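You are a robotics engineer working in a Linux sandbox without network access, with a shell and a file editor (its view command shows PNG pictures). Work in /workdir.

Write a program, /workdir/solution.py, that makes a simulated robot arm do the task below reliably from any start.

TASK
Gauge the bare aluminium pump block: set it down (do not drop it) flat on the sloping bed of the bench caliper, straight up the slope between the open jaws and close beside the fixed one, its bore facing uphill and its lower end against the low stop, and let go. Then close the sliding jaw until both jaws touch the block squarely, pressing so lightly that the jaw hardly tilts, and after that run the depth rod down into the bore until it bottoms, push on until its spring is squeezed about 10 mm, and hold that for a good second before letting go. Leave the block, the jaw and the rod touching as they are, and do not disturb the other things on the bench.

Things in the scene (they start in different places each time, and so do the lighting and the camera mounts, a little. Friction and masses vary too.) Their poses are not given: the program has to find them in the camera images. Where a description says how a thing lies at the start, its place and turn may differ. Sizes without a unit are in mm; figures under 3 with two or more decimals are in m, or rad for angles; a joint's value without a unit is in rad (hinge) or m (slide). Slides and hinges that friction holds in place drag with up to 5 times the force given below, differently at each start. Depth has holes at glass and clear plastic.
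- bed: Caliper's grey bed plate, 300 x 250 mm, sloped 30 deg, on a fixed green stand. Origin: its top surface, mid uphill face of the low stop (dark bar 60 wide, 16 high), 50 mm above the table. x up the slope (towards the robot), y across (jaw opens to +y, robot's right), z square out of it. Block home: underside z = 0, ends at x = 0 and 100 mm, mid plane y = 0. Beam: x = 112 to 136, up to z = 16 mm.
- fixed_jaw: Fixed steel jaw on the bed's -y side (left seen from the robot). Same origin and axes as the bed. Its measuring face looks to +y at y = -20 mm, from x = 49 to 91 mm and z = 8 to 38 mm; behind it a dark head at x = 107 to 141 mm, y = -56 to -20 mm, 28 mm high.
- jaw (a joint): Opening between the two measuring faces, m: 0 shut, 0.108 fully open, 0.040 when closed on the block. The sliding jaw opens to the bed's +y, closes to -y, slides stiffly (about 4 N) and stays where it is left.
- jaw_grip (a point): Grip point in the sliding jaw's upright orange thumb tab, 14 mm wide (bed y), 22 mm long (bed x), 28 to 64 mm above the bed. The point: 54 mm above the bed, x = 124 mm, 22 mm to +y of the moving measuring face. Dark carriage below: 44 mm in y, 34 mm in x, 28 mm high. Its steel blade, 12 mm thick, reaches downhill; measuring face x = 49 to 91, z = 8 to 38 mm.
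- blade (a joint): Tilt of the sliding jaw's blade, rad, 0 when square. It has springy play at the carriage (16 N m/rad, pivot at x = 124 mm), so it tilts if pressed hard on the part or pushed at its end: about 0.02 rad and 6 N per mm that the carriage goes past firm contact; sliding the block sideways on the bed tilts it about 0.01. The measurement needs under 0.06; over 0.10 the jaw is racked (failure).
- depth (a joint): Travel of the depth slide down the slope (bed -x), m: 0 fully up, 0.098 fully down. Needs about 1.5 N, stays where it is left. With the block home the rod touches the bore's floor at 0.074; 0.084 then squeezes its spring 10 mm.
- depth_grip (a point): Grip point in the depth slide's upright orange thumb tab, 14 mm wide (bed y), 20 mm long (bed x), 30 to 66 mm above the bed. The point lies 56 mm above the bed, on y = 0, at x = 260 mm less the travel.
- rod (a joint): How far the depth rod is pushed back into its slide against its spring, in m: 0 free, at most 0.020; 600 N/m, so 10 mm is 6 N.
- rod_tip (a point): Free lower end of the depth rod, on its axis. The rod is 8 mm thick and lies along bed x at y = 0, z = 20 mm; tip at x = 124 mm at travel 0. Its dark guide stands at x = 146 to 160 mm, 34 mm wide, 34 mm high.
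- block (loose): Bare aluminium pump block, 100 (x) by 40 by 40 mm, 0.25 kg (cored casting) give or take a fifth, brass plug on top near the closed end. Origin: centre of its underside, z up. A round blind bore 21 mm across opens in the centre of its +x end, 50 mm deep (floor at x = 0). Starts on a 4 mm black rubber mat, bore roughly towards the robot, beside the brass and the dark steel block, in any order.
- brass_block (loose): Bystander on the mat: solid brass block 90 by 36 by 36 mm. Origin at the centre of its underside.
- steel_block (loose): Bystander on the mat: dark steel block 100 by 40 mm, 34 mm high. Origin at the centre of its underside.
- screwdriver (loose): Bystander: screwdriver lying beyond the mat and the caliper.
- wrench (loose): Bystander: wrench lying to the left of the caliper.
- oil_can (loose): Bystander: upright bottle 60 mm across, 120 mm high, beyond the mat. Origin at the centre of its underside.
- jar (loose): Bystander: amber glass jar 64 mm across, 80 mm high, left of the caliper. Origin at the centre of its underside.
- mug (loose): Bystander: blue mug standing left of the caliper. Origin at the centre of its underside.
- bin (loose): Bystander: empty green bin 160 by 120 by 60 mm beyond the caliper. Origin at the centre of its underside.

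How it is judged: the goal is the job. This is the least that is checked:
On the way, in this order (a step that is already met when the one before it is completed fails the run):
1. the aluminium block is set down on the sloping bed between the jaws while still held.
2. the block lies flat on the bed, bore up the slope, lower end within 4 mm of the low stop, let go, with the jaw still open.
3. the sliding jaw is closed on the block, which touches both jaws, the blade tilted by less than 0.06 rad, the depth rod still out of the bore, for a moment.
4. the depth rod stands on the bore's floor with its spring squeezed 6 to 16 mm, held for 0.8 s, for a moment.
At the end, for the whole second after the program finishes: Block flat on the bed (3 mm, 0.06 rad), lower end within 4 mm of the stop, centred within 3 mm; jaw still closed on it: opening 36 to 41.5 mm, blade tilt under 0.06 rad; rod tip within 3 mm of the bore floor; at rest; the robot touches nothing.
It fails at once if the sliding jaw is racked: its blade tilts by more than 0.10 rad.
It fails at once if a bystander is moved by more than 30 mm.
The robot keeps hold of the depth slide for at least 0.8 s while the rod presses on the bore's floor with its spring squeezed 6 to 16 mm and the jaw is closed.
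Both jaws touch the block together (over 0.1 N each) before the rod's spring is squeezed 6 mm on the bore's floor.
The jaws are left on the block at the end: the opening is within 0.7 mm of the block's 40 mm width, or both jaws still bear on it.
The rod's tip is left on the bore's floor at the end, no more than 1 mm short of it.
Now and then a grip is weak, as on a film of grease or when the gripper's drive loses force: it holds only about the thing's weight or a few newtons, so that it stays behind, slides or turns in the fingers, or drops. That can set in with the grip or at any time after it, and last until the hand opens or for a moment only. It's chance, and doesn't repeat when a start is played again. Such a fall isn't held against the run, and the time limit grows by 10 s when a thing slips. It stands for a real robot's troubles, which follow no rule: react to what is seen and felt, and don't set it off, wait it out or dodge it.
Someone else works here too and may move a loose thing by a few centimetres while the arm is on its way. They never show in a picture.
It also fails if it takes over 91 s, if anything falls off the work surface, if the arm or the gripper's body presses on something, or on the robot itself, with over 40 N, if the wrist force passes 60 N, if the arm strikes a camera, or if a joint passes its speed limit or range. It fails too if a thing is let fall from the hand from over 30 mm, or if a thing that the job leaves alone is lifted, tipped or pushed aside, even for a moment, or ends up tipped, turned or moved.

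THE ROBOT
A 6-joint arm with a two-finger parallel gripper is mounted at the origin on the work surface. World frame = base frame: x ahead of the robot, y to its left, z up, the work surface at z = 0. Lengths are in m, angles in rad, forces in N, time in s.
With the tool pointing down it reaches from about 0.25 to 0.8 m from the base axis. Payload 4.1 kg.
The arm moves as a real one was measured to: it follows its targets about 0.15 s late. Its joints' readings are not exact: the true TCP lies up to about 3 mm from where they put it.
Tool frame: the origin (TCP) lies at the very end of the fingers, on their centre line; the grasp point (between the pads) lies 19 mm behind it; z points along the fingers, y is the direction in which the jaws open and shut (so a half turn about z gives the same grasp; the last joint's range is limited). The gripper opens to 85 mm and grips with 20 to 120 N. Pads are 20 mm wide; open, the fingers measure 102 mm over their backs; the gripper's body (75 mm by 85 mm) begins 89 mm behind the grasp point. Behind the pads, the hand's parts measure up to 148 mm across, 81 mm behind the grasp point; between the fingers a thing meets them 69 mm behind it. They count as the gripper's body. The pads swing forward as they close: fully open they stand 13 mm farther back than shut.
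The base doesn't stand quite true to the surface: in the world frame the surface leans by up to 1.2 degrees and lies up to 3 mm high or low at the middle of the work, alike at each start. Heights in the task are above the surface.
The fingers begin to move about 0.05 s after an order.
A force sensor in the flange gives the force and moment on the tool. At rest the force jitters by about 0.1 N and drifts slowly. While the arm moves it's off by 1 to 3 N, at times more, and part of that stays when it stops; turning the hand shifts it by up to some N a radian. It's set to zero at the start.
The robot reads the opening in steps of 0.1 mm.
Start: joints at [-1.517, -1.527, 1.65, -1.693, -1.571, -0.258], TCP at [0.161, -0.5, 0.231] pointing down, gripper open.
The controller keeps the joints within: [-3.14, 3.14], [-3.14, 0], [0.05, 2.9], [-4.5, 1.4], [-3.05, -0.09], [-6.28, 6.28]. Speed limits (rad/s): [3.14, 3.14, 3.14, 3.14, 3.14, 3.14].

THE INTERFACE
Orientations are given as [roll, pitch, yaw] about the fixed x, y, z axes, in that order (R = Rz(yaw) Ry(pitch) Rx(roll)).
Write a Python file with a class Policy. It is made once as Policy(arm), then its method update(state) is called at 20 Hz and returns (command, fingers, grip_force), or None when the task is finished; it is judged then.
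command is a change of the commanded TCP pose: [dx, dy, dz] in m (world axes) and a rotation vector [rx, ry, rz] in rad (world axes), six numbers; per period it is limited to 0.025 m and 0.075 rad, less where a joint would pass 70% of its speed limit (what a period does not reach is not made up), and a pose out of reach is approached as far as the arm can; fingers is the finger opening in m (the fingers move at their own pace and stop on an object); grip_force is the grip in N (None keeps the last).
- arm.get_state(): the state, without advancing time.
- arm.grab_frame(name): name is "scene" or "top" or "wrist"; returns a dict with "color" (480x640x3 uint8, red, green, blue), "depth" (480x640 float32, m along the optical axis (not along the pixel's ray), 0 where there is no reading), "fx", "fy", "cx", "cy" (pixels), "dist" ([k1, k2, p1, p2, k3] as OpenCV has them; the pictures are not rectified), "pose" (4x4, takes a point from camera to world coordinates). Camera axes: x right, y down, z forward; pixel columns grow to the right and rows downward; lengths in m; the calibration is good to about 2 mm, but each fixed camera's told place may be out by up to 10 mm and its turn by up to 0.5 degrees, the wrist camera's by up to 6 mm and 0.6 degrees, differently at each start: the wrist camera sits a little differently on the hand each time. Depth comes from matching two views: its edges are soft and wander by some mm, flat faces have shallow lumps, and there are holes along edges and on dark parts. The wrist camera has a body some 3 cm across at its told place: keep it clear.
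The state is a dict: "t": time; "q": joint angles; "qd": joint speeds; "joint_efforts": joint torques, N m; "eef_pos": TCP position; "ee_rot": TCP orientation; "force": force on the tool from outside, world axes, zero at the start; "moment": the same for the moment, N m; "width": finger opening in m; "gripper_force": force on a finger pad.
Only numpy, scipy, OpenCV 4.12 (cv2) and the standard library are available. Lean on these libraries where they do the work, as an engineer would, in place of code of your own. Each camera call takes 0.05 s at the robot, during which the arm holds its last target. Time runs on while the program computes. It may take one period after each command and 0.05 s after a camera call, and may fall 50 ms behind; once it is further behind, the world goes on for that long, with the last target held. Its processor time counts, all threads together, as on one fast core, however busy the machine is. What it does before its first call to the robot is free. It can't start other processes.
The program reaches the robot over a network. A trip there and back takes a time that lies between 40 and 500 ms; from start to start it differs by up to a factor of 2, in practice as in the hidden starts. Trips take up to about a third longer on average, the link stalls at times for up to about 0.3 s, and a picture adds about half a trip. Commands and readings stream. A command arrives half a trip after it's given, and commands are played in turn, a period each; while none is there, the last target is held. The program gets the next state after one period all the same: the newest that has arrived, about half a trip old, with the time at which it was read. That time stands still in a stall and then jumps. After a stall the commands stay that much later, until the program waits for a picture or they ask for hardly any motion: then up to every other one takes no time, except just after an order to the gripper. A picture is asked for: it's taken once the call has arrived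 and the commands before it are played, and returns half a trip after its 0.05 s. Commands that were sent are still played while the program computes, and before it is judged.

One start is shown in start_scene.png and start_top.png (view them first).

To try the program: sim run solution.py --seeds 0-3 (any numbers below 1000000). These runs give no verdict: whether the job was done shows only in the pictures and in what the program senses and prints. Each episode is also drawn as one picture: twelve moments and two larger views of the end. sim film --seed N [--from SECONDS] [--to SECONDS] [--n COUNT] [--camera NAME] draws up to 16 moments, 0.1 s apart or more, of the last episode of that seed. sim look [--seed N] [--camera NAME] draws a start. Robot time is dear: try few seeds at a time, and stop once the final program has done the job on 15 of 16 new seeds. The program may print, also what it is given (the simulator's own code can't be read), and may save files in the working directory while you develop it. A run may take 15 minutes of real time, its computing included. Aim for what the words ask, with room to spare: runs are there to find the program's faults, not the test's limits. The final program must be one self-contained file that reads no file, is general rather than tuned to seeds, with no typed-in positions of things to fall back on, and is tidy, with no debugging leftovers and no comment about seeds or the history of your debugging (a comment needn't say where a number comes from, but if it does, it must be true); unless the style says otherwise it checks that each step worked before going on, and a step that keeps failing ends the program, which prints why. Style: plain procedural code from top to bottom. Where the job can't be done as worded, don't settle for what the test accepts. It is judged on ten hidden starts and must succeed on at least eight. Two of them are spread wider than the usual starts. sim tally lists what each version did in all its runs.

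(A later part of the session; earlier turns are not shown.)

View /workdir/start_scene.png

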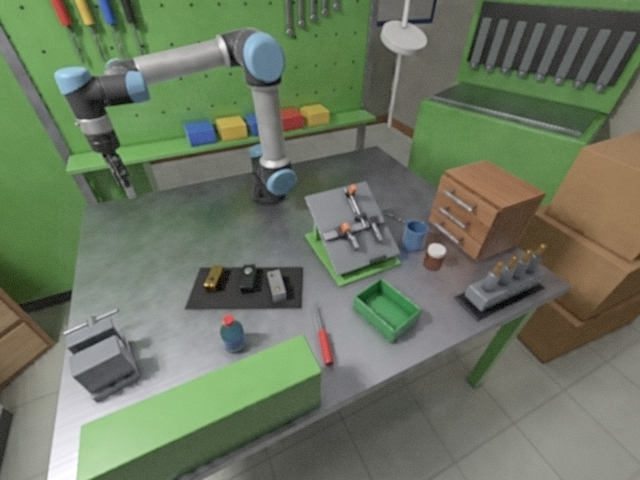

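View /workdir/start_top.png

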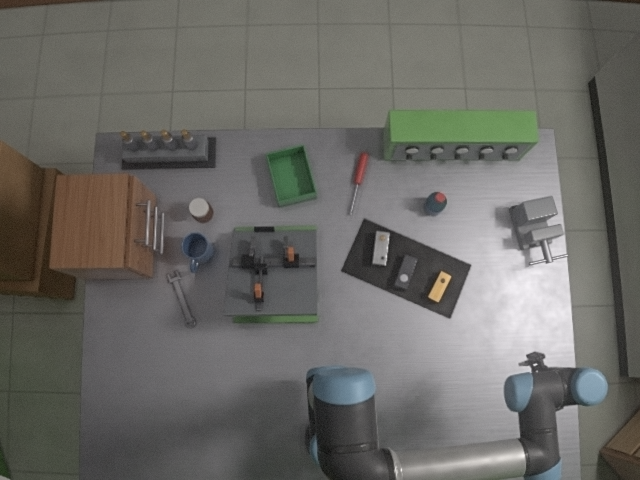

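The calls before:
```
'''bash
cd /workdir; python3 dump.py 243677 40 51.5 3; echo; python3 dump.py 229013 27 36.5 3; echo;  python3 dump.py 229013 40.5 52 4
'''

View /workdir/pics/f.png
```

```text
40.12 [246.05  -0.62  44.05] [-0.01 -0.   -0.  ] [ 0.4 -1.6 -0.1] [ 0.    0.29 -0.02] 28.8 0.0 
40.26 [246.05  -0.62  44.05] [-0.01 -0.01 -0.  ] [ 0.4 -1.4 -0.1] [ 0.    0.29 -0.02] 23.4 0.0 
40.38 [246.05  -0.62  44.04] [-0. -0.  0.] [ 0.3 -1.7 -0.2] [ 0.01  0.29 -0.01] 18.2 0.0 
40.58 [246.1   -0.86  44.17] [-0.05  0.24 -0.13] [ 1.  -3.3  1.1] [-0.58  0.2   0.17] 12.6 26.3 
40.72 [246.13  -0.87  44.34] [-0.08  0.25 -0.29] [ 2.3 -3.2  3. ] [-0.5   0.04  0.14] 10.6 60.5 
40.83 [246.13  -0.87  44.33] [-0.25  0.24 -0.28] [ 2.1 -3.3  2.6] [-0.49  0.03  0.14] 10.6 60.5 grip
41.04 [246.13  -0.86  44.34] [-0.92  0.24 -0.3 ] [ 2.3 -3.2  2.8] [-0.5   0.04  0.14] 10.6 60.5 
41.19 [246.03  -0.83  44.35] [-5.99  0.23 -0.3 ] [ 4.9 -2.7  3.7] [-0.38 -0.54  0.1 ] 10.6 60.6 
41.35 [243.63  -0.8   44.36] [-9.58  0.21 -0.32] [ 6.1 -1.8  3.6] [-0.11 -0.96  0.01] 10.6 60.6 
41.50 [238.35  -0.78  44.36] [-10.31   0.21  -0.31] [ 6.2 -1.7  3.7] [-0.11 -0.92  0.01] 10.6 60.6 
41.65 [232.45  -0.75  44.36] [-10.41   0.19  -0.32] [ 6.3 -1.7  3.9] [-0.1  -0.9   0.01] 10.6 60.7 
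41.78 [227.38  -0.74  44.36] [-11.33   0.2   -0.32] [ 6.4 -1.6  3.3] [-0.08 -0.93  0.01] 10.6 60.7 
41.94 [221.13  -0.71  44.35] [-11.08   0.19  -0.31] [ 6.4 -2.   3.6] [-0.07 -0.92 -0.  ] 10.6 60.7 
42.10 [214.81  -0.69  44.35] [-10.76   0.18  -0.31] [ 6.9 -1.8  3.6] [-0.05 -0.93 -0.  ] 10.6 60.7 
42.24 [209.13  -0.66  44.34] [-11.08   0.16  -0.3 ] [ 6.4 -1.2  3.8] [-0.04 -0.93 -0.02] 10.6 60.7 
42.40 [202.81  -0.65  44.33] [-9.97  0.17 -0.3 ] [ 6.1 -1.2  4. ] [-0.02 -0.95 -0.01] 10.6 60.7 
42.55 [196.92  -0.61  44.32] [-4.99  0.13 -0.29] [ 6.4 -1.3  4. ] [-0.02 -0.91 -0.01] 10.6 60.7 
42.70 [193.21  -0.6   44.32] [-1.29  0.12 -0.28] [ 6.3 -0.9  3.7] [-0.04 -0.84  0.  ] 10.6 60.7 
42.85 [192.37  -0.6   44.32] [-0.44  0.12 -0.28] [ 6.4 -1.3  3.3] [-0.02 -0.89 -0.01] 10.6 60.7 
43.00 [192.26  -0.62  44.32] [-0.34  0.14 -0.29] [ 6.5 -1.1  3.5] [-0.03 -0.9  -0.01] 10.6 60.7 
43.15 [192.25  -0.61  44.32] [-0.32  0.14 -0.29] [ 6.3 -1.5  3.6] [-0.05 -0.91 -0.02] 10.6 60.7 
43.29 [192.25  -0.63  44.32] [-0.32  0.15 -0.29] [ 6.6 -1.2  3.2] [-0.07 -0.91 -0.01] 10.6 60.6 
43.45 [192.24  -0.63  44.32] [-0.32  0.16 -0.28] [ 6.5 -1.5  3.5] [-0.1  -0.91  0.01] 10.6 60.6 
43.59 [192.24  -0.63  44.34] [-0.31  0.15 -0.3 ] [ 6.6 -1.5  3.4] [-0.1  -0.91  0.  ] 10.6 60.6 
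43.74 [192.24  -0.64  44.32] [-0.32  0.16 -0.29] [ 6.6 -1.6  3.2] [-0.1  -0.91  0.  ] 10.6 60.6 
43.80 [192.25  -0.63  44.33] [-0.37  0.15 -0.29] [ 6.4 -1.6  3.2] [-0.1  -0.9   0.01] 10.6 60.6 creep
43.80 [192.25  -0.63  44.33] [-0.87  0.16 -0.29] [ 6.4 -1.6  3.2] [-0.1  -0.9   0.01] 10.6 60.6 
44.05 [192.24  -0.65  44.32] [-2.32  0.17 -0.28] [ 6.4 -1.4  3.4] [-0.1  -0.91  0.  ] 10.6 60.6 
44.20 [191.93  -0.63  44.33] [-3.51  0.16 -0.29] [ 6.2 -1.3  3.3] [-0.09 -0.93 -0.  ] 10.6 60.6 
44.34 [190.87  -0.62  44.32] [-3.95  0.16 -0.29] [ 6.2 -1.5  3.4] [-0.07 -0.93 -0.  ] 10.6 60.6 
44.50 [189.33  -0.6   44.35] [-3.91  0.14 -0.31] [ 6.4 -1.4  3.6] [-0.04 -0.91 -0.01] 10.6 60.6 
44.65 [187.85  -0.59  44.33] [-3.92  0.13 -0.29] [ 6.4 -1.6  3.3] [ 0.01 -0.91 -0.02] 10.6 60.6 
44.80 [186.35  -0.58  44.35] [-3.93  0.13 -0.31] [ 6.4 -1.7  3.6] [ 0.   -0.92 -0.03] 10.6 60.6 
44.95 [184.85  -0.59  44.34] [-3.93  0.14 -0.31] [ 6.4 -1.1  3.6] [ 0.   -0.92 -0.03] 10.6 60.6 
45.10 [183.35  -0.58  44.32] [-3.93  0.13 -0.29] [ 6.4 -1.6  3.5] [ 0.01 -0.92 -0.03] 10.6 60.6 
45.24 [181.97  -0.57  44.31] [-4.04  0.13 -0.28] [ 7.4 -1.1  3.6] [ 0.05 -1.12 -0.04] 10.6 60.7 
45.40 [180.44  -0.56  44.33] [-4.02  0.12 -0.3 ] [ 8.  -1.3  3.7] [ 0.08 -1.33 -0.05] 10.6 60.7 
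45.49 [179.57  -0.57  44.32] [-4.65  0.13 -0.29] [ 8.4 -1.1  3.7] [ 0.1  -1.47 -0.07] 10.6 60.7 
45.70 [177.55  -0.57  44.34] [-4.12  0.14 -0.3 ] [ 9.4 -0.8  4.3] [ 0.15 -1.77 -0.08] 10.6 60.8 
45.85 [176.11  -0.57  44.33] [-3.98  0.14 -0.3 ] [10.6 -0.6  4.5] [ 0.19 -1.97 -0.11] 10.6 60.8 
45.99 [174.75  -0.56  44.32] [-2.83  0.13 -0.29] [11.3 -0.4  5. ] [ 0.22 -2.17 -0.13] 10.6 60.9 
46.14 [173.41  -0.55  44.32] [-1.48  0.13 -0.29] [12.  -0.2  4.9] [ 0.26 -2.35 -0.12] 10.6 60.9 
46.30 [172.78  -0.56  44.33] [-0.85  0.13 -0.3 ] [12.  -0.2  4.9] [ 0.27 -2.45 -0.13] 10.6 60.9 
46.44 [172.67  -0.57  44.33] [-0.75  0.14 -0.29] [12.7 -0.3  4.8] [ 0.26 -2.47 -0.13] 10.6 60.9 
46.59 [172.67  -0.57  44.32] [-0.74  0.14 -0.29] [12.1 -0.3  4.8] [ 0.24 -2.47 -0.13] 10.6 61.0 
46.75 [172.67  -0.59  44.31] [-0.74  0.17 -0.28] [12.4 -0.6  5.1] [ 0.22 -2.47 -0.12] 10.6 61.0 
46.89 [172.66  -0.6   44.31] [-0.74  0.17 -0.28] [12.4 -0.7  4.9] [ 0.21 -2.46 -0.12] 10.6 61.0 
47.04 [172.67  -0.6   44.31] [-0.74  0.17 -0.28] [12.4 -0.8  4.8] [ 0.19 -2.47 -0.12] 10.6 61.0 
47.18 [172.67  -0.6   44.32] [-0.74  0.17 -0.29] [11.9 -0.8  4.8] [ 0.2  -2.47 -0.11] 10.6 61.0 
47.24 [172.67  -0.6   44.31] [-0.74  0.17 -0.27] [12.6 -0.6  4.9] [ 0.2  -2.47 -0.12] 10.6 61.0 travel
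47.51 [172.66  -0.58  44.32] [-0.74  0.16 -0.29] [12.4 -0.7  4.8] [ 0.19 -2.47 -0.11] 10.6 61.0 
47.66 [172.66  -0.59  44.32] [-0.74  0.16 -0.29] [12.1 -0.6  4.7] [ 0.2  -2.47 -0.11] 10.6 61.0 
47.80 [172.66  -0.58  44.33] [-0.73  0.16 -0.29] [12.1 -0.6  4.9] [ 0.2  -2.47 -0.1 ] 10.6 61.0 
47.96 [172.65  -0.58  44.32] [-0.73  0.16 -0.29] [12.1 -0.6  4.7] [ 0.2  -2.47 -0.1 ] 10.6 61.0 
48.11 [172.66  -0.59  44.31] [-0.74  0.16 -0.27] [12.2 -0.8  4.9] [ 0.2  -2.47 -0.11] 10.6 61.0 
48.26 [172.66  -0.59  44.32] [-0.73  0.17 -0.29] [12.2 -0.8  4.9] [ 0.2  -2.47 -0.12] 10.6 61.0 
48.41 [172.66  -0.58  44.33] [-0.73  0.16 -0.29] [12.2 -0.7  4.9] [ 0.2  -2.48 -0.1 ] 10.6 61.0 
48.56 [172.66  -0.58  44.33] [-0.74  0.16 -0.29] [12.4 -0.7  5. ] [ 0.21 -2.47 -0.11] 10.6 61.0 
48.71 [172.66  -0.59  44.34] [-0.67  0.16 -0.3 ] [12.3 -0.6  5. ] [ 0.2  -2.48 -0.11] 10.6 61.0 
48.86 [172.67  -0.6   44.32] [ 0.76  0.17 -0.29] [12.3 -0.3  5. ] [ 0.2  -2.43 -0.11] 10.6 61.0 
49.00 [172.85  -0.63  44.3 ] [ 2.82  0.2  -0.27] [ 5.4 -2.2  2.5] [-0.12 -0.81 -0.01] 10.6 60.6 
49.16 [174.01  -0.59  44.28] [ 3.87  0.15 -0.24] [-1.6 -3.4  0.9] [-0.45  0.9   0.14] 10.6 60.1 
49.30 [175.95  -0.59  44.26] [ 2.95  0.15 -0.23] [-3.2 -3.4  0.7] [-0.49  1.17  0.15] 10.6 60.1 
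49.46 [177.86  -0.59  44.28] [ 1.06  0.15 -0.25] [-4.4 -3.3  0.1] [-0.53  1.41  0.17] 10.6 60.0 
49.61 [178.5   -0.61  44.3 ] [ 0.43  0.17 -0.27] [-4.4 -3.6  0.8] [-0.58  1.53  0.18] 10.6 60.0 
49.76 [178.59  -0.6   44.31] [ 0.34  0.16 -0.27] [-4.7 -3.7  0.7] [-0.58  1.56  0.19] 10.6 60.0 
49.91 [178.6   -0.6   44.29] [ 0.32  0.16 -0.26] [-4.3 -3.4  0.5] [-0.59  1.55  0.19] 10.6 60.0 
50.06 [178.6  -0.6  44.3] [ 0.32  0.16 -0.26] [-4.5 -3.7  0.4] [-0.59  1.55  0.18] 10.6 60.0 
50.21 [178.6   -0.61  44.3 ] [ 0.32  0.16 -0.26] [-4.4 -3.6  0.5] [-0.59  1.55  0.19] 10.6 60.0 
50.36 [178.6  -0.6  44.3] [ 0.33  0.16 -0.26] [-4.4 -3.7  0.4] [-0.57  1.55  0.19] 10.6 60.0 
50.49 [178.61  -0.6   44.31] [ 0.32  0.16 -0.27] [-4.6 -3.8  0.6] [-0.57  1.56  0.18] 10.6 60.0 
50.61 [178.6  -0.6  44.3] [ 0.32  0.16 -0.26] [-4.6 -3.5  0.6] [-0.58  1.54  0.19] 10.6 60.0 release
50.65 [178.6  -0.6  44.3] [ 0.32  0.15 -0.26] [-4.6 -3.3  0.5] [-0.59  1.56  0.19] 10.6 60.0 
50.80 [178.7   -0.59  44.05] [ 0.22  0.15 -0.02] [-3.5 -4.2 -0.9] [-0.61  1.05  0.19] 14.0 1.2 
50.94 [178.93  -0.44  44.01] [-0.   -0.01  0.03] [-0.1 -2.  -0.5] [ 0.    0.29 -0.01] 19.5 0.0 
51.11 [178.93  -0.43  44.03] [-0.   -0.01  0.  ] [-0.2 -1.8 -0.4] [ 0.01  0.28 -0.01] 25.9 0.0 
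51.26 [178.94  -0.45  44.03] [-0.01  0.    0.01] [-0.3 -2.  -0.5] [ 0.01  0.29 -0.02] 31.6 0.0 
51.41 [178.93  -0.45  44.03] [-0.   0.   0.5] [-0.1 -2.1 -0.5] [ 0.01  0.29 -0.01] 32.0 0.0 

27.07 [119.94  92.93  42.  ] [-0.01  0.01 -0.04] [-3.2 -5.9  1.2] [0.02 0.3  0.1 ] 32.0 0.0 
27.23 [119.94  92.93  41.97] [-0.    0.01  0.  ] [-3.2 -5.4  1.1] [0.02 0.31 0.11] 28.2 0.0 
27.38 [119.95  92.96  41.97] [-0.01 -0.02 -0.  ] [-3.  -5.6  1. ] [0.01 0.31 0.11] 22.1 0.0 
27.52 [119.93  92.93  41.98] [-0.    0.   -0.01] [-3.  -5.5  1.1] [0.01 0.31 0.1 ] 16.2 0.0 
27.68 [120.01  93.46  42.21] [-0.07 -0.52 -0.24] [-1.7 -1.8  2.9] [ 1.09  0.09 -0.08] 11.7 41.1 
27.82 [120.01  93.46  42.2 ] [-0.07 -0.52 -0.24] [-1.3 -2.2  3. ] [ 1.04  0.08 -0.06] 11.7 41.2 
27.88 [120.01  93.45  42.19] [-0.08 -0.68 -0.23] [-1.5 -2.2  2.5] [ 1.04  0.08 -0.06] 11.7 41.2 grip
28.17 [120.01  93.46  42.2 ] [-0.07 -2.69 -0.24] [-1.5 -2.2  2.8] [ 1.04  0.08 -0.06] 11.7 41.2 
28.32 [120.    93.19  42.22] [-0.07 -8.25 -0.25] [-1.9  1.3  2.8] [ 1.89  0.12 -0.36] 11.7 41.2 
28.47 [120.    90.91  42.24] [ -0.08 -11.97  -0.27] [-2.2  7.   2.5] [ 3.4   0.13 -0.86] 11.7 41.2 
28.61 [120.01  85.95  42.25] [ -0.1  -13.01  -0.28] [-1.8  7.3  2.3] [ 3.4   0.04 -0.85] 11.7 41.2 
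28.76 [120.02  80.1   42.26] [ -0.12 -13.16  -0.29] [-1.3  7.   2.3] [ 3.38 -0.05 -0.86] 11.7 41.2 
28.90 [120.03  74.44  42.27] [ -0.13 -13.5   -0.3 ] [-1.1  6.8  2.4] [ 3.38 -0.15 -0.86] 11.7 41.2 
29.07 [120.03  67.75  42.28] [ -0.15 -12.81  -0.31] [-1.   6.7  2.5] [ 3.39 -0.24 -0.86] 11.7 41.3 
29.22 [120.04  61.78  42.28] [ -0.16 -12.24  -0.3 ] [0.3 6.7 2.2] [ 3.38 -0.34 -0.85] 11.7 41.3 
29.37 [120.06  55.81  42.29] [-0.18 -7.57 -0.32] [0.3 6.3 2.7] [ 3.36 -0.44 -0.85] 11.7 41.3 
29.52 [120.07  51.4   42.3 ] [-0.19 -3.17 -0.32] [0.3 6.4 2.9] [ 3.32 -0.46 -0.86] 11.7 41.3 
29.67 [120.07  50.15  42.3 ] [-0.2  -1.91 -0.32] [0.2 6.7 3.1] [ 3.33 -0.47 -0.85] 11.7 41.3 
29.82 [120.07  49.95  42.3 ] [-0.19 -1.71 -0.33] [0.5 6.8 2.7] [ 3.34 -0.48 -0.84] 11.7 41.4 
29.97 [120.07  49.94  42.31] [-0.19 -1.71 -0.33] [0.6 6.8 3.1] [ 3.35 -0.48 -0.84] 11.7 41.4 
30.12 [120.07  49.94  42.3 ] [-0.19 -1.7  -0.33] [0.6 6.9 2.9] [ 3.35 -0.48 -0.83] 11.7 41.4 
30.27 [120.07  49.95  42.3 ] [-0.19 -1.71 -0.32] [0.5 6.8 3. ] [ 3.35 -0.49 -0.84] 11.7 41.4 
30.41 [120.07  49.94  42.31] [-0.2  -1.7  -0.33] [0.7 6.8 3. ] [ 3.36 -0.49 -0.84] 11.7 41.4 
30.57 [120.08  49.93  42.3 ] [-0.2  -1.7  -0.32] [0.6 6.9 2.8] [ 3.36 -0.5  -0.84] 11.7 41.3 
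30.62 [120.07  49.94  42.3 ] [-0.19 -1.8  -0.32] [0.6 6.9 3. ] [ 3.36 -0.5  -0.85] 11.7 41.3 creep
30.72 [120.08  49.93  42.3 ] [-0.2  -2.   -0.33] [0.3 6.7 3.1] [ 3.36 -0.49 -0.84] 11.7 41.3 
30.87 [120.08  49.87  42.31] [-0.2  -2.24 -0.33] [0.7 7.  2.8] [ 3.37 -0.5  -0.84] 11.7 41.3 
31.01 [120.08  49.63  42.31] [-0.2  -2.3  -0.34] [0.6 6.9 2.9] [ 3.36 -0.5  -0.84] 11.7 41.3 
31.16 [120.08  49.32  42.3 ] [-0.2  -2.29 -0.33] [0.5 6.9 2.6] [ 3.35 -0.5  -0.85] 11.7 41.3 
31.32 [120.08  49.    42.31] [-0.2  -2.26 -0.33] [0.6 6.7 3. ] [ 3.35 -0.5  -0.85] 11.7 41.3 
31.47 [120.07  48.71  42.3 ] [-0.19 -2.27 -0.32] [0.8 6.9 2.8] [ 3.34 -0.51 -0.84] 11.7 41.3 
31.62 [120.08  48.42  42.31] [-0.2  -2.28 -0.34] [0.8 6.7 2.7] [ 3.34 -0.51 -0.84] 11.7 41.3 
31.77 [120.08  48.1   42.31] [-0.2  -2.27 -0.34] [0.7 7.  2.8] [ 3.34 -0.51 -0.83] 11.7 41.3 
31.90 [120.07  47.84  42.3 ] [-0.19 -2.3  -0.33] [0.9 7.  2.5] [ 3.34 -0.52 -0.84] 11.7 41.3 
32.07 [120.08  47.51  42.31] [-0.2  -2.28 -0.33] [0.8 6.8 2.9] [ 3.33 -0.53 -0.84] 11.7 41.3 
32.22 [120.08  47.2   42.29] [-0.21 -2.27 -0.32] [1.2 6.8 2.8] [ 3.34 -0.53 -0.84] 11.7 41.3 
32.37 [120.07  46.9   42.31] [-0.2  -2.27 -0.33] [0.7 6.7 2.7] [ 3.34 -0.53 -0.83] 11.7 41.3 
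32.52 [120.07  46.6   42.31] [-0.2  -2.26 -0.33] [1.2 6.6 2.8] [ 3.34 -0.53 -0.83] 11.7 41.3 
32.67 [120.08  46.32  42.3 ] [-0.2  -2.28 -0.32] [1.2 6.8 3. ] [ 3.34 -0.54 -0.84] 11.7 41.3 
32.82 [120.07  46.02  42.31] [-0.2  -2.28 -0.33] [1.  6.5 3.1] [ 3.34 -0.54 -0.84] 11.7 41.4 
32.97 [120.07  45.71  42.3 ] [-0.2  -2.27 -0.33] [1.4 6.8 3.2] [ 3.34 -0.54 -0.84] 11.7 41.4 
33.12 [120.07  45.4   42.31] [-0.2  -2.26 -0.34] [1.4 6.7 2.8] [ 3.35 -0.55 -0.84] 11.7 41.4 
33.27 [120.08  45.11  42.31] [-0.21 -2.27 -0.34] [1.  6.9 2.9] [ 3.35 -0.56 -0.84] 11.7 41.4 
33.42 [120.08  44.81  42.33] [-0.21 -2.28 -0.35] [1.2 6.8 2.8] [ 3.34 -0.56 -0.84] 11.7 41.4 
33.56 [120.08  44.52  42.3 ] [-0.21 -2.28 -0.32] [1.4 6.6 2.8] [ 3.34 -0.57 -0.85] 11.7 41.4 
33.72 [120.08  44.21  42.31] [-0.2  -2.27 -0.33] [1.  6.9 3.1] [ 3.33 -0.57 -0.83] 11.7 41.4 
33.87 [120.07  43.91  42.31] [-0.2  -2.27 -0.33] [1.1 6.7 2.6] [ 3.33 -0.58 -0.84] 11.7 41.4 
34.02 [120.08  43.6   42.31] [-0.21 -2.26 -0.33] [1.1 6.8 2.6] [ 3.35 -0.58 -0.84] 11.7 41.4 
34.16 [120.08  43.33  42.31] [-0.21 -2.29 -0.34] [1.1 7.  2.8] [ 3.33 -0.6  -0.83] 11.7 41.4 
34.32 [120.08  43.    42.32] [-0.21 -2.27 -0.35] [1.2 7.  3. ] [ 3.34 -0.59 -0.84] 11.7 41.4 
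34.47 [120.08  42.7   42.31] [-0.21 -2.27 -0.34] [1.5 7.1 3. ] [ 3.34 -0.59 -0.84] 11.7 41.4 
34.62 [120.07  42.4   42.32] [-0.21 -2.27 -0.34] [1.6 6.6 3.4] [ 3.34 -0.6  -0.84] 11.7 41.4 
34.77 [120.08  42.1   42.33] [-0.22 -2.27 -0.35] [1.1 6.8 3. ] [ 3.34 -0.6  -0.85] 11.7 41.4 
34.87 [120.08  41.91  42.31] [-0.21 -2.18 -0.34] [1.  6.9 2.8] [ 3.34 -0.6  -0.84] 11.7 41.4 closed
34.90 [120.08  41.83  42.32] [-0.21 -2.1  -0.34] [1.1 7.  3.1] [ 3.34 -0.61 -0.84] 11.7 41.4 
35.06 [120.08  41.59  42.32] [-0.21 -1.85 -0.34] [1.1 7.3 3. ] [ 3.45 -0.62 -0.88] 11.7 41.4 
35.21 [120.09  41.51  42.32] [-0.22 -1.78 -0.34] [1.4 7.3 2.9] [ 3.47 -0.62 -0.88] 11.7 41.4 
35.35 [120.08  41.51  42.32] [-0.21 -1.77 -0.34] [1.1 7.4 3.2] [ 3.47 -0.62 -0.89] 11.7 41.4 
35.52 [120.09  41.51  42.32] [-0.22 -1.77 -0.34] [1.5 7.4 3. ] [ 3.48 -0.63 -0.89] 11.7 41.4 
35.66 [120.09  41.51  42.33] [-0.22 -1.77 -0.35] [1.6 7.1 2.9] [ 3.47 -0.62 -0.89] 11.7 41.4 release
35.99 [120.09  41.5   42.28] [-0.22 -1.76 -0.3 ] [-0.6  7.4 -0.6] [ 3.48 -0.34 -0.93] 12.8 22.3 
36.15 [119.93  40.13  42.07] [-0.07 -0.39 -0.09] [-2.8 -5.7  0.3] [-0.05  0.29  0.11] 18.6 0.0 
36.30 [119.88  39.75  41.98] [-0.01 -0.02 -0.01] [-2.4 -5.6  0.7] [0.01 0.3  0.1 ] 24.2 0.0 
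36.44 [119.88  39.74  41.98] [-0.01 -0.   -0.  ] [-2.4 -5.4  0.7] [0.01 0.3  0.1 ] 29.3 0.0 

40.64 [244.14   0.06  43.84] [0.   0.01 0.01] [-3.  -5.9  1.3] [0.02 0.31 0.1 ] 26.5 0.0 
40.84 [244.16   0.07  43.87] [-0.01  0.   -0.01] [-2.7 -6.1  1.3] [0.02 0.32 0.11] 18.5 0.0 
41.04 [244.17   0.06  44.05] [-0.03  0.01 -0.19] [ 0.4 -6.2  5.1] [-0.01 -0.19  0.29] 11.3 47.0 
41.23 [244.21   0.07  44.14] [-0.07  0.   -0.28] [-0.5 -6.   4.5] [ 0.03 -0.03  0.27] 10.5 60.2 
41.28 [244.22   0.05  44.14] [-0.24  0.02 -0.28] [-0.6 -6.   4.6] [ 0.03 -0.04  0.26] 10.5 60.2 grip
41.62 [244.22   0.05  44.13] [-4.08  0.02 -0.28] [-0.6 -6.   4.3] [ 0.02 -0.04  0.27] 10.5 60.2 
41.82 [243.57  -0.02  44.13] [-11.43   0.1   -0.28] [ 3.6 -6.1  4.8] [-0.07 -0.96  0.3 ] 10.5 60.3 
42.02 [237.68  -0.05  44.17] [-13.54   0.13  -0.32] [ 3.6 -7.2  4.8] [-0.25 -0.9   0.35] 10.5 60.3 
42.22 [229.84  -0.07  44.18] [-13.7    0.16  -0.34] [ 3.6 -7.1  5.3] [-0.33 -0.87  0.36] 10.5 60.3 
42.42 [221.85  -0.11  44.21] [-13.71   0.21  -0.38] [ 3.5 -7.5  5.3] [-0.4  -0.85  0.4 ] 10.5 60.3 
42.62 [213.85  -0.12  44.24] [-13.71   0.23  -0.41] [ 3.5 -7.8  5.7] [-0.46 -0.83  0.41] 10.5 60.4 
42.82 [205.84  -0.13  44.26] [-12.81   0.25  -0.44] [ 3.3 -7.8  6.1] [-0.53 -0.81  0.44] 10.5 60.4 
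43.00 [198.54  -0.16  44.28] [-6.31  0.28 -0.46] [ 3.2 -7.5  6.4] [-0.59 -0.77  0.47] 10.5 60.4 
43.22 [193.14  -0.18  44.29] [-0.91  0.3  -0.47] [ 3.3 -8.6  6.8] [-0.64 -0.69  0.49] 10.5 60.5 
43.41 [192.53  -0.17  44.3 ] [-0.3   0.29 -0.48] [ 3.3 -8.3  6.4] [-0.62 -0.72  0.48] 10.5 60.5 
43.62 [192.48  -0.19  44.3 ] [-0.25  0.31 -0.48] [ 3.2 -8.3  6.5] [-0.61 -0.74  0.48] 10.5 60.5 
43.81 [192.48  -0.17  44.3 ] [-0.25  0.3  -0.48] [ 3.  -8.2  6.2] [-0.59 -0.74  0.48] 10.5 60.5 
44.00 [192.48  -0.17  44.3 ] [-0.25  0.29 -0.48] [ 3.1 -8.1  6.2] [-0.59 -0.74  0.47] 10.5 60.5 
44.16 [192.48  -0.16  44.29] [-0.29  0.29 -0.47] [ 3.3 -8.   6.5] [-0.58 -0.73  0.47] 10.5 60.5 creep
44.21 [192.48  -0.17  44.29] [-0.46  0.3  -0.47] [ 3.  -8.4  6.3] [-0.57 -0.73  0.48] 10.5 60.5 
44.40 [192.44  -0.15  44.31] [-2.21  0.28 -0.49] [ 3.3 -8.2  6.3] [-0.57 -0.75  0.48] 10.5 60.4 
44.62 [191.26  -0.17  44.3 ] [-3.03  0.3  -0.48] [ 3.1 -7.9  6.2] [-0.6  -0.76  0.48] 10.5 60.4 
44.82 [189.34  -0.17  44.32] [-3.1  0.3 -0.5] [ 2.9 -7.7  6.2] [-0.64 -0.74  0.49] 10.5 60.5 
45.01 [187.42  -0.19  44.3 ] [-3.19  0.32 -0.49] [ 3.  -8.1  6.4] [-0.67 -0.73  0.5 ] 10.5 60.5 
45.22 [185.34  -0.19  44.32] [-3.11  0.32 -0.51] [ 3.6 -8.2  6.6] [-0.67 -0.73  0.49] 10.5 60.5 
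45.42 [183.34  -0.22  44.33] [-3.11  0.35 -0.52] [ 3.  -8.2  7. ] [-0.7  -0.71  0.5 ] 10.5 60.5 
45.60 [181.53  -0.21  44.34] [-3.3   0.34 -0.52] [ 3.7 -8.2  6.7] [-0.72 -0.86  0.51] 10.5 60.5 
45.82 [179.43  -0.22  44.34] [-3.2   0.36 -0.53] [ 5.  -8.   7.3] [-0.73 -1.15  0.51] 10.5 60.6 
46.02 [177.51  -0.23  44.33] [-3.27  0.37 -0.52] [ 6.2 -8.4  7.1] [-0.75 -1.45  0.52] 10.5 60.7 
46.18 [175.9   -0.24  44.36] [-3.46  0.38 -0.55] [ 7.2 -8.3  7.3] [-0.76 -1.69  0.51] 10.5 60.7 
46.42 [173.98  -0.24  44.36] [-1.75  0.38 -0.55] [ 8.4 -8.9  7.9] [-0.77 -1.96  0.53] 10.5 60.8 
46.61 [173.03  -0.25  44.36] [-0.79  0.39 -0.55] [ 9.  -8.3  8.3] [-0.77 -2.09  0.52] 10.5 60.8 
46.82 [172.85  -0.23  44.38] [-0.62  0.37 -0.57] [ 9.  -8.3  8.1] [-0.77 -2.13  0.52] 10.5 60.8 
46.99 [172.83  -0.24  44.36] [-0.6   0.38 -0.55] [ 8.7 -8.3  8. ] [-0.76 -2.14  0.52] 10.5 60.8 
47.22 [172.83  -0.23  44.37] [-0.6   0.37 -0.57] [ 9.1 -8.4  8. ] [-0.75 -2.13  0.52] 10.5 60.8 
47.42 [172.83  -0.22  44.37] [-0.6   0.37 -0.57] [ 9.  -8.2  8.1] [-0.73 -2.14  0.51] 10.5 60.8 
47.60 [172.83  -0.23  44.38] [-0.59  0.37 -0.57] [ 8.9 -8.5  8. ] [-0.73 -2.12  0.51] 10.5 60.8 travel
48.02 [172.83  -0.22  44.37] [-0.6   0.36 -0.56] [ 8.7 -8.3  7.9] [-0.71 -2.12  0.51] 10.5 60.8 
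48.21 [172.83  -0.21  44.36] [-0.6   0.35 -0.55] [ 8.7 -8.3  8.2] [-0.69 -2.13  0.51] 10.5 60.8 
48.41 [172.84  -0.21  44.37] [-0.6   0.35 -0.56] [ 8.9 -8.   8.2] [-0.69 -2.13  0.51] 10.5 60.8 
48.62 [172.84  -0.22  44.35] [-0.6   0.36 -0.54] [ 8.9 -8.2  7.8] [-0.7  -2.13  0.51] 10.5 60.8 
48.79 [172.83  -0.21  44.37] [-0.6   0.35 -0.56] [ 9.  -8.   8.3] [-0.7  -2.13  0.5 ] 10.5 60.8 
49.02 [172.84  -0.2   44.38] [-0.6   0.34 -0.57] [ 8.9 -8.1  7.9] [-0.69 -2.13  0.51] 10.5 60.8 
49.19 [172.84  -0.21  44.36] [ 0.21  0.35 -0.55] [ 8.9 -8.1  8.2] [-0.68 -2.13  0.5 ] 10.5 60.8 
49.31 [172.85  -0.21  44.37] [ 3.13  0.35 -0.56] [ 8.5 -8.1  7.9] [-0.69 -2.05  0.51] 10.5 60.8 
49.61 [173.68  -0.14  44.35] [ 5.07  0.27 -0.54] [-4.3 -7.8  5.1] [-0.57  1.24  0.47] 10.5 60.1 
49.82 [176.28  -0.14  44.34] [ 2.95  0.28 -0.53] [-6.  -7.9  5.1] [-0.56  1.6   0.46] 10.5 60.0 
50.02 [178.43  -0.13  44.33] [ 0.8   0.26 -0.52] [-7.5 -7.9  4.3] [-0.54  1.87  0.45] 10.5 59.9 
50.22 [178.79  -0.13  44.34] [ 0.44  0.26 -0.53] [-7.7 -7.8  4.5] [-0.54  1.95  0.45] 10.5 59.9 
50.40 [178.82  -0.12  44.35] [ 0.41  0.25 -0.54] [-7.6 -7.7  4.8] [-0.54  1.97  0.45] 10.5 59.9 
50.60 [178.82  -0.12  44.33] [ 0.42  0.26 -0.52] [-7.7 -7.8  4.5] [-0.55  1.96  0.46] 10.5 59.9 
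50.82 [178.81  -0.12  44.33] [ 0.42  0.26 -0.52] [-7.7 -7.7  4.6] [-0.54  1.96  0.47] 10.5 59.9 
51.01 [178.82  -0.13  44.34] [ 0.41  0.26 -0.52] [-8.  -7.8  4.5] [-0.54  1.96  0.46] 10.5 59.9 release
51.21 [178.86  -0.13  44.17] [ 0.37  0.26 -0.36] [-7.4 -7.7  0.6] [-0.52  1.58  0.42] 13.1 18.5 
51.42 [179.24   0.13  43.8 ] [-0.    0.01  0.01] [-3.2 -5.6  1. ] [0.02 0.31 0.11] 21.4 0.0 
51.62 [179.24   0.13  43.81] [-0.    0.01  0.01] [-2.6 -5.7  1.1] [0.02 0.31 0.1 ] 29.2 0.0 
51.82 [179.23   0.13  43.8 ] [-0.    0.    0.51] [-3.  -5.5  0.9] [0.02 0.31 0.11] 32.0 0.0
```

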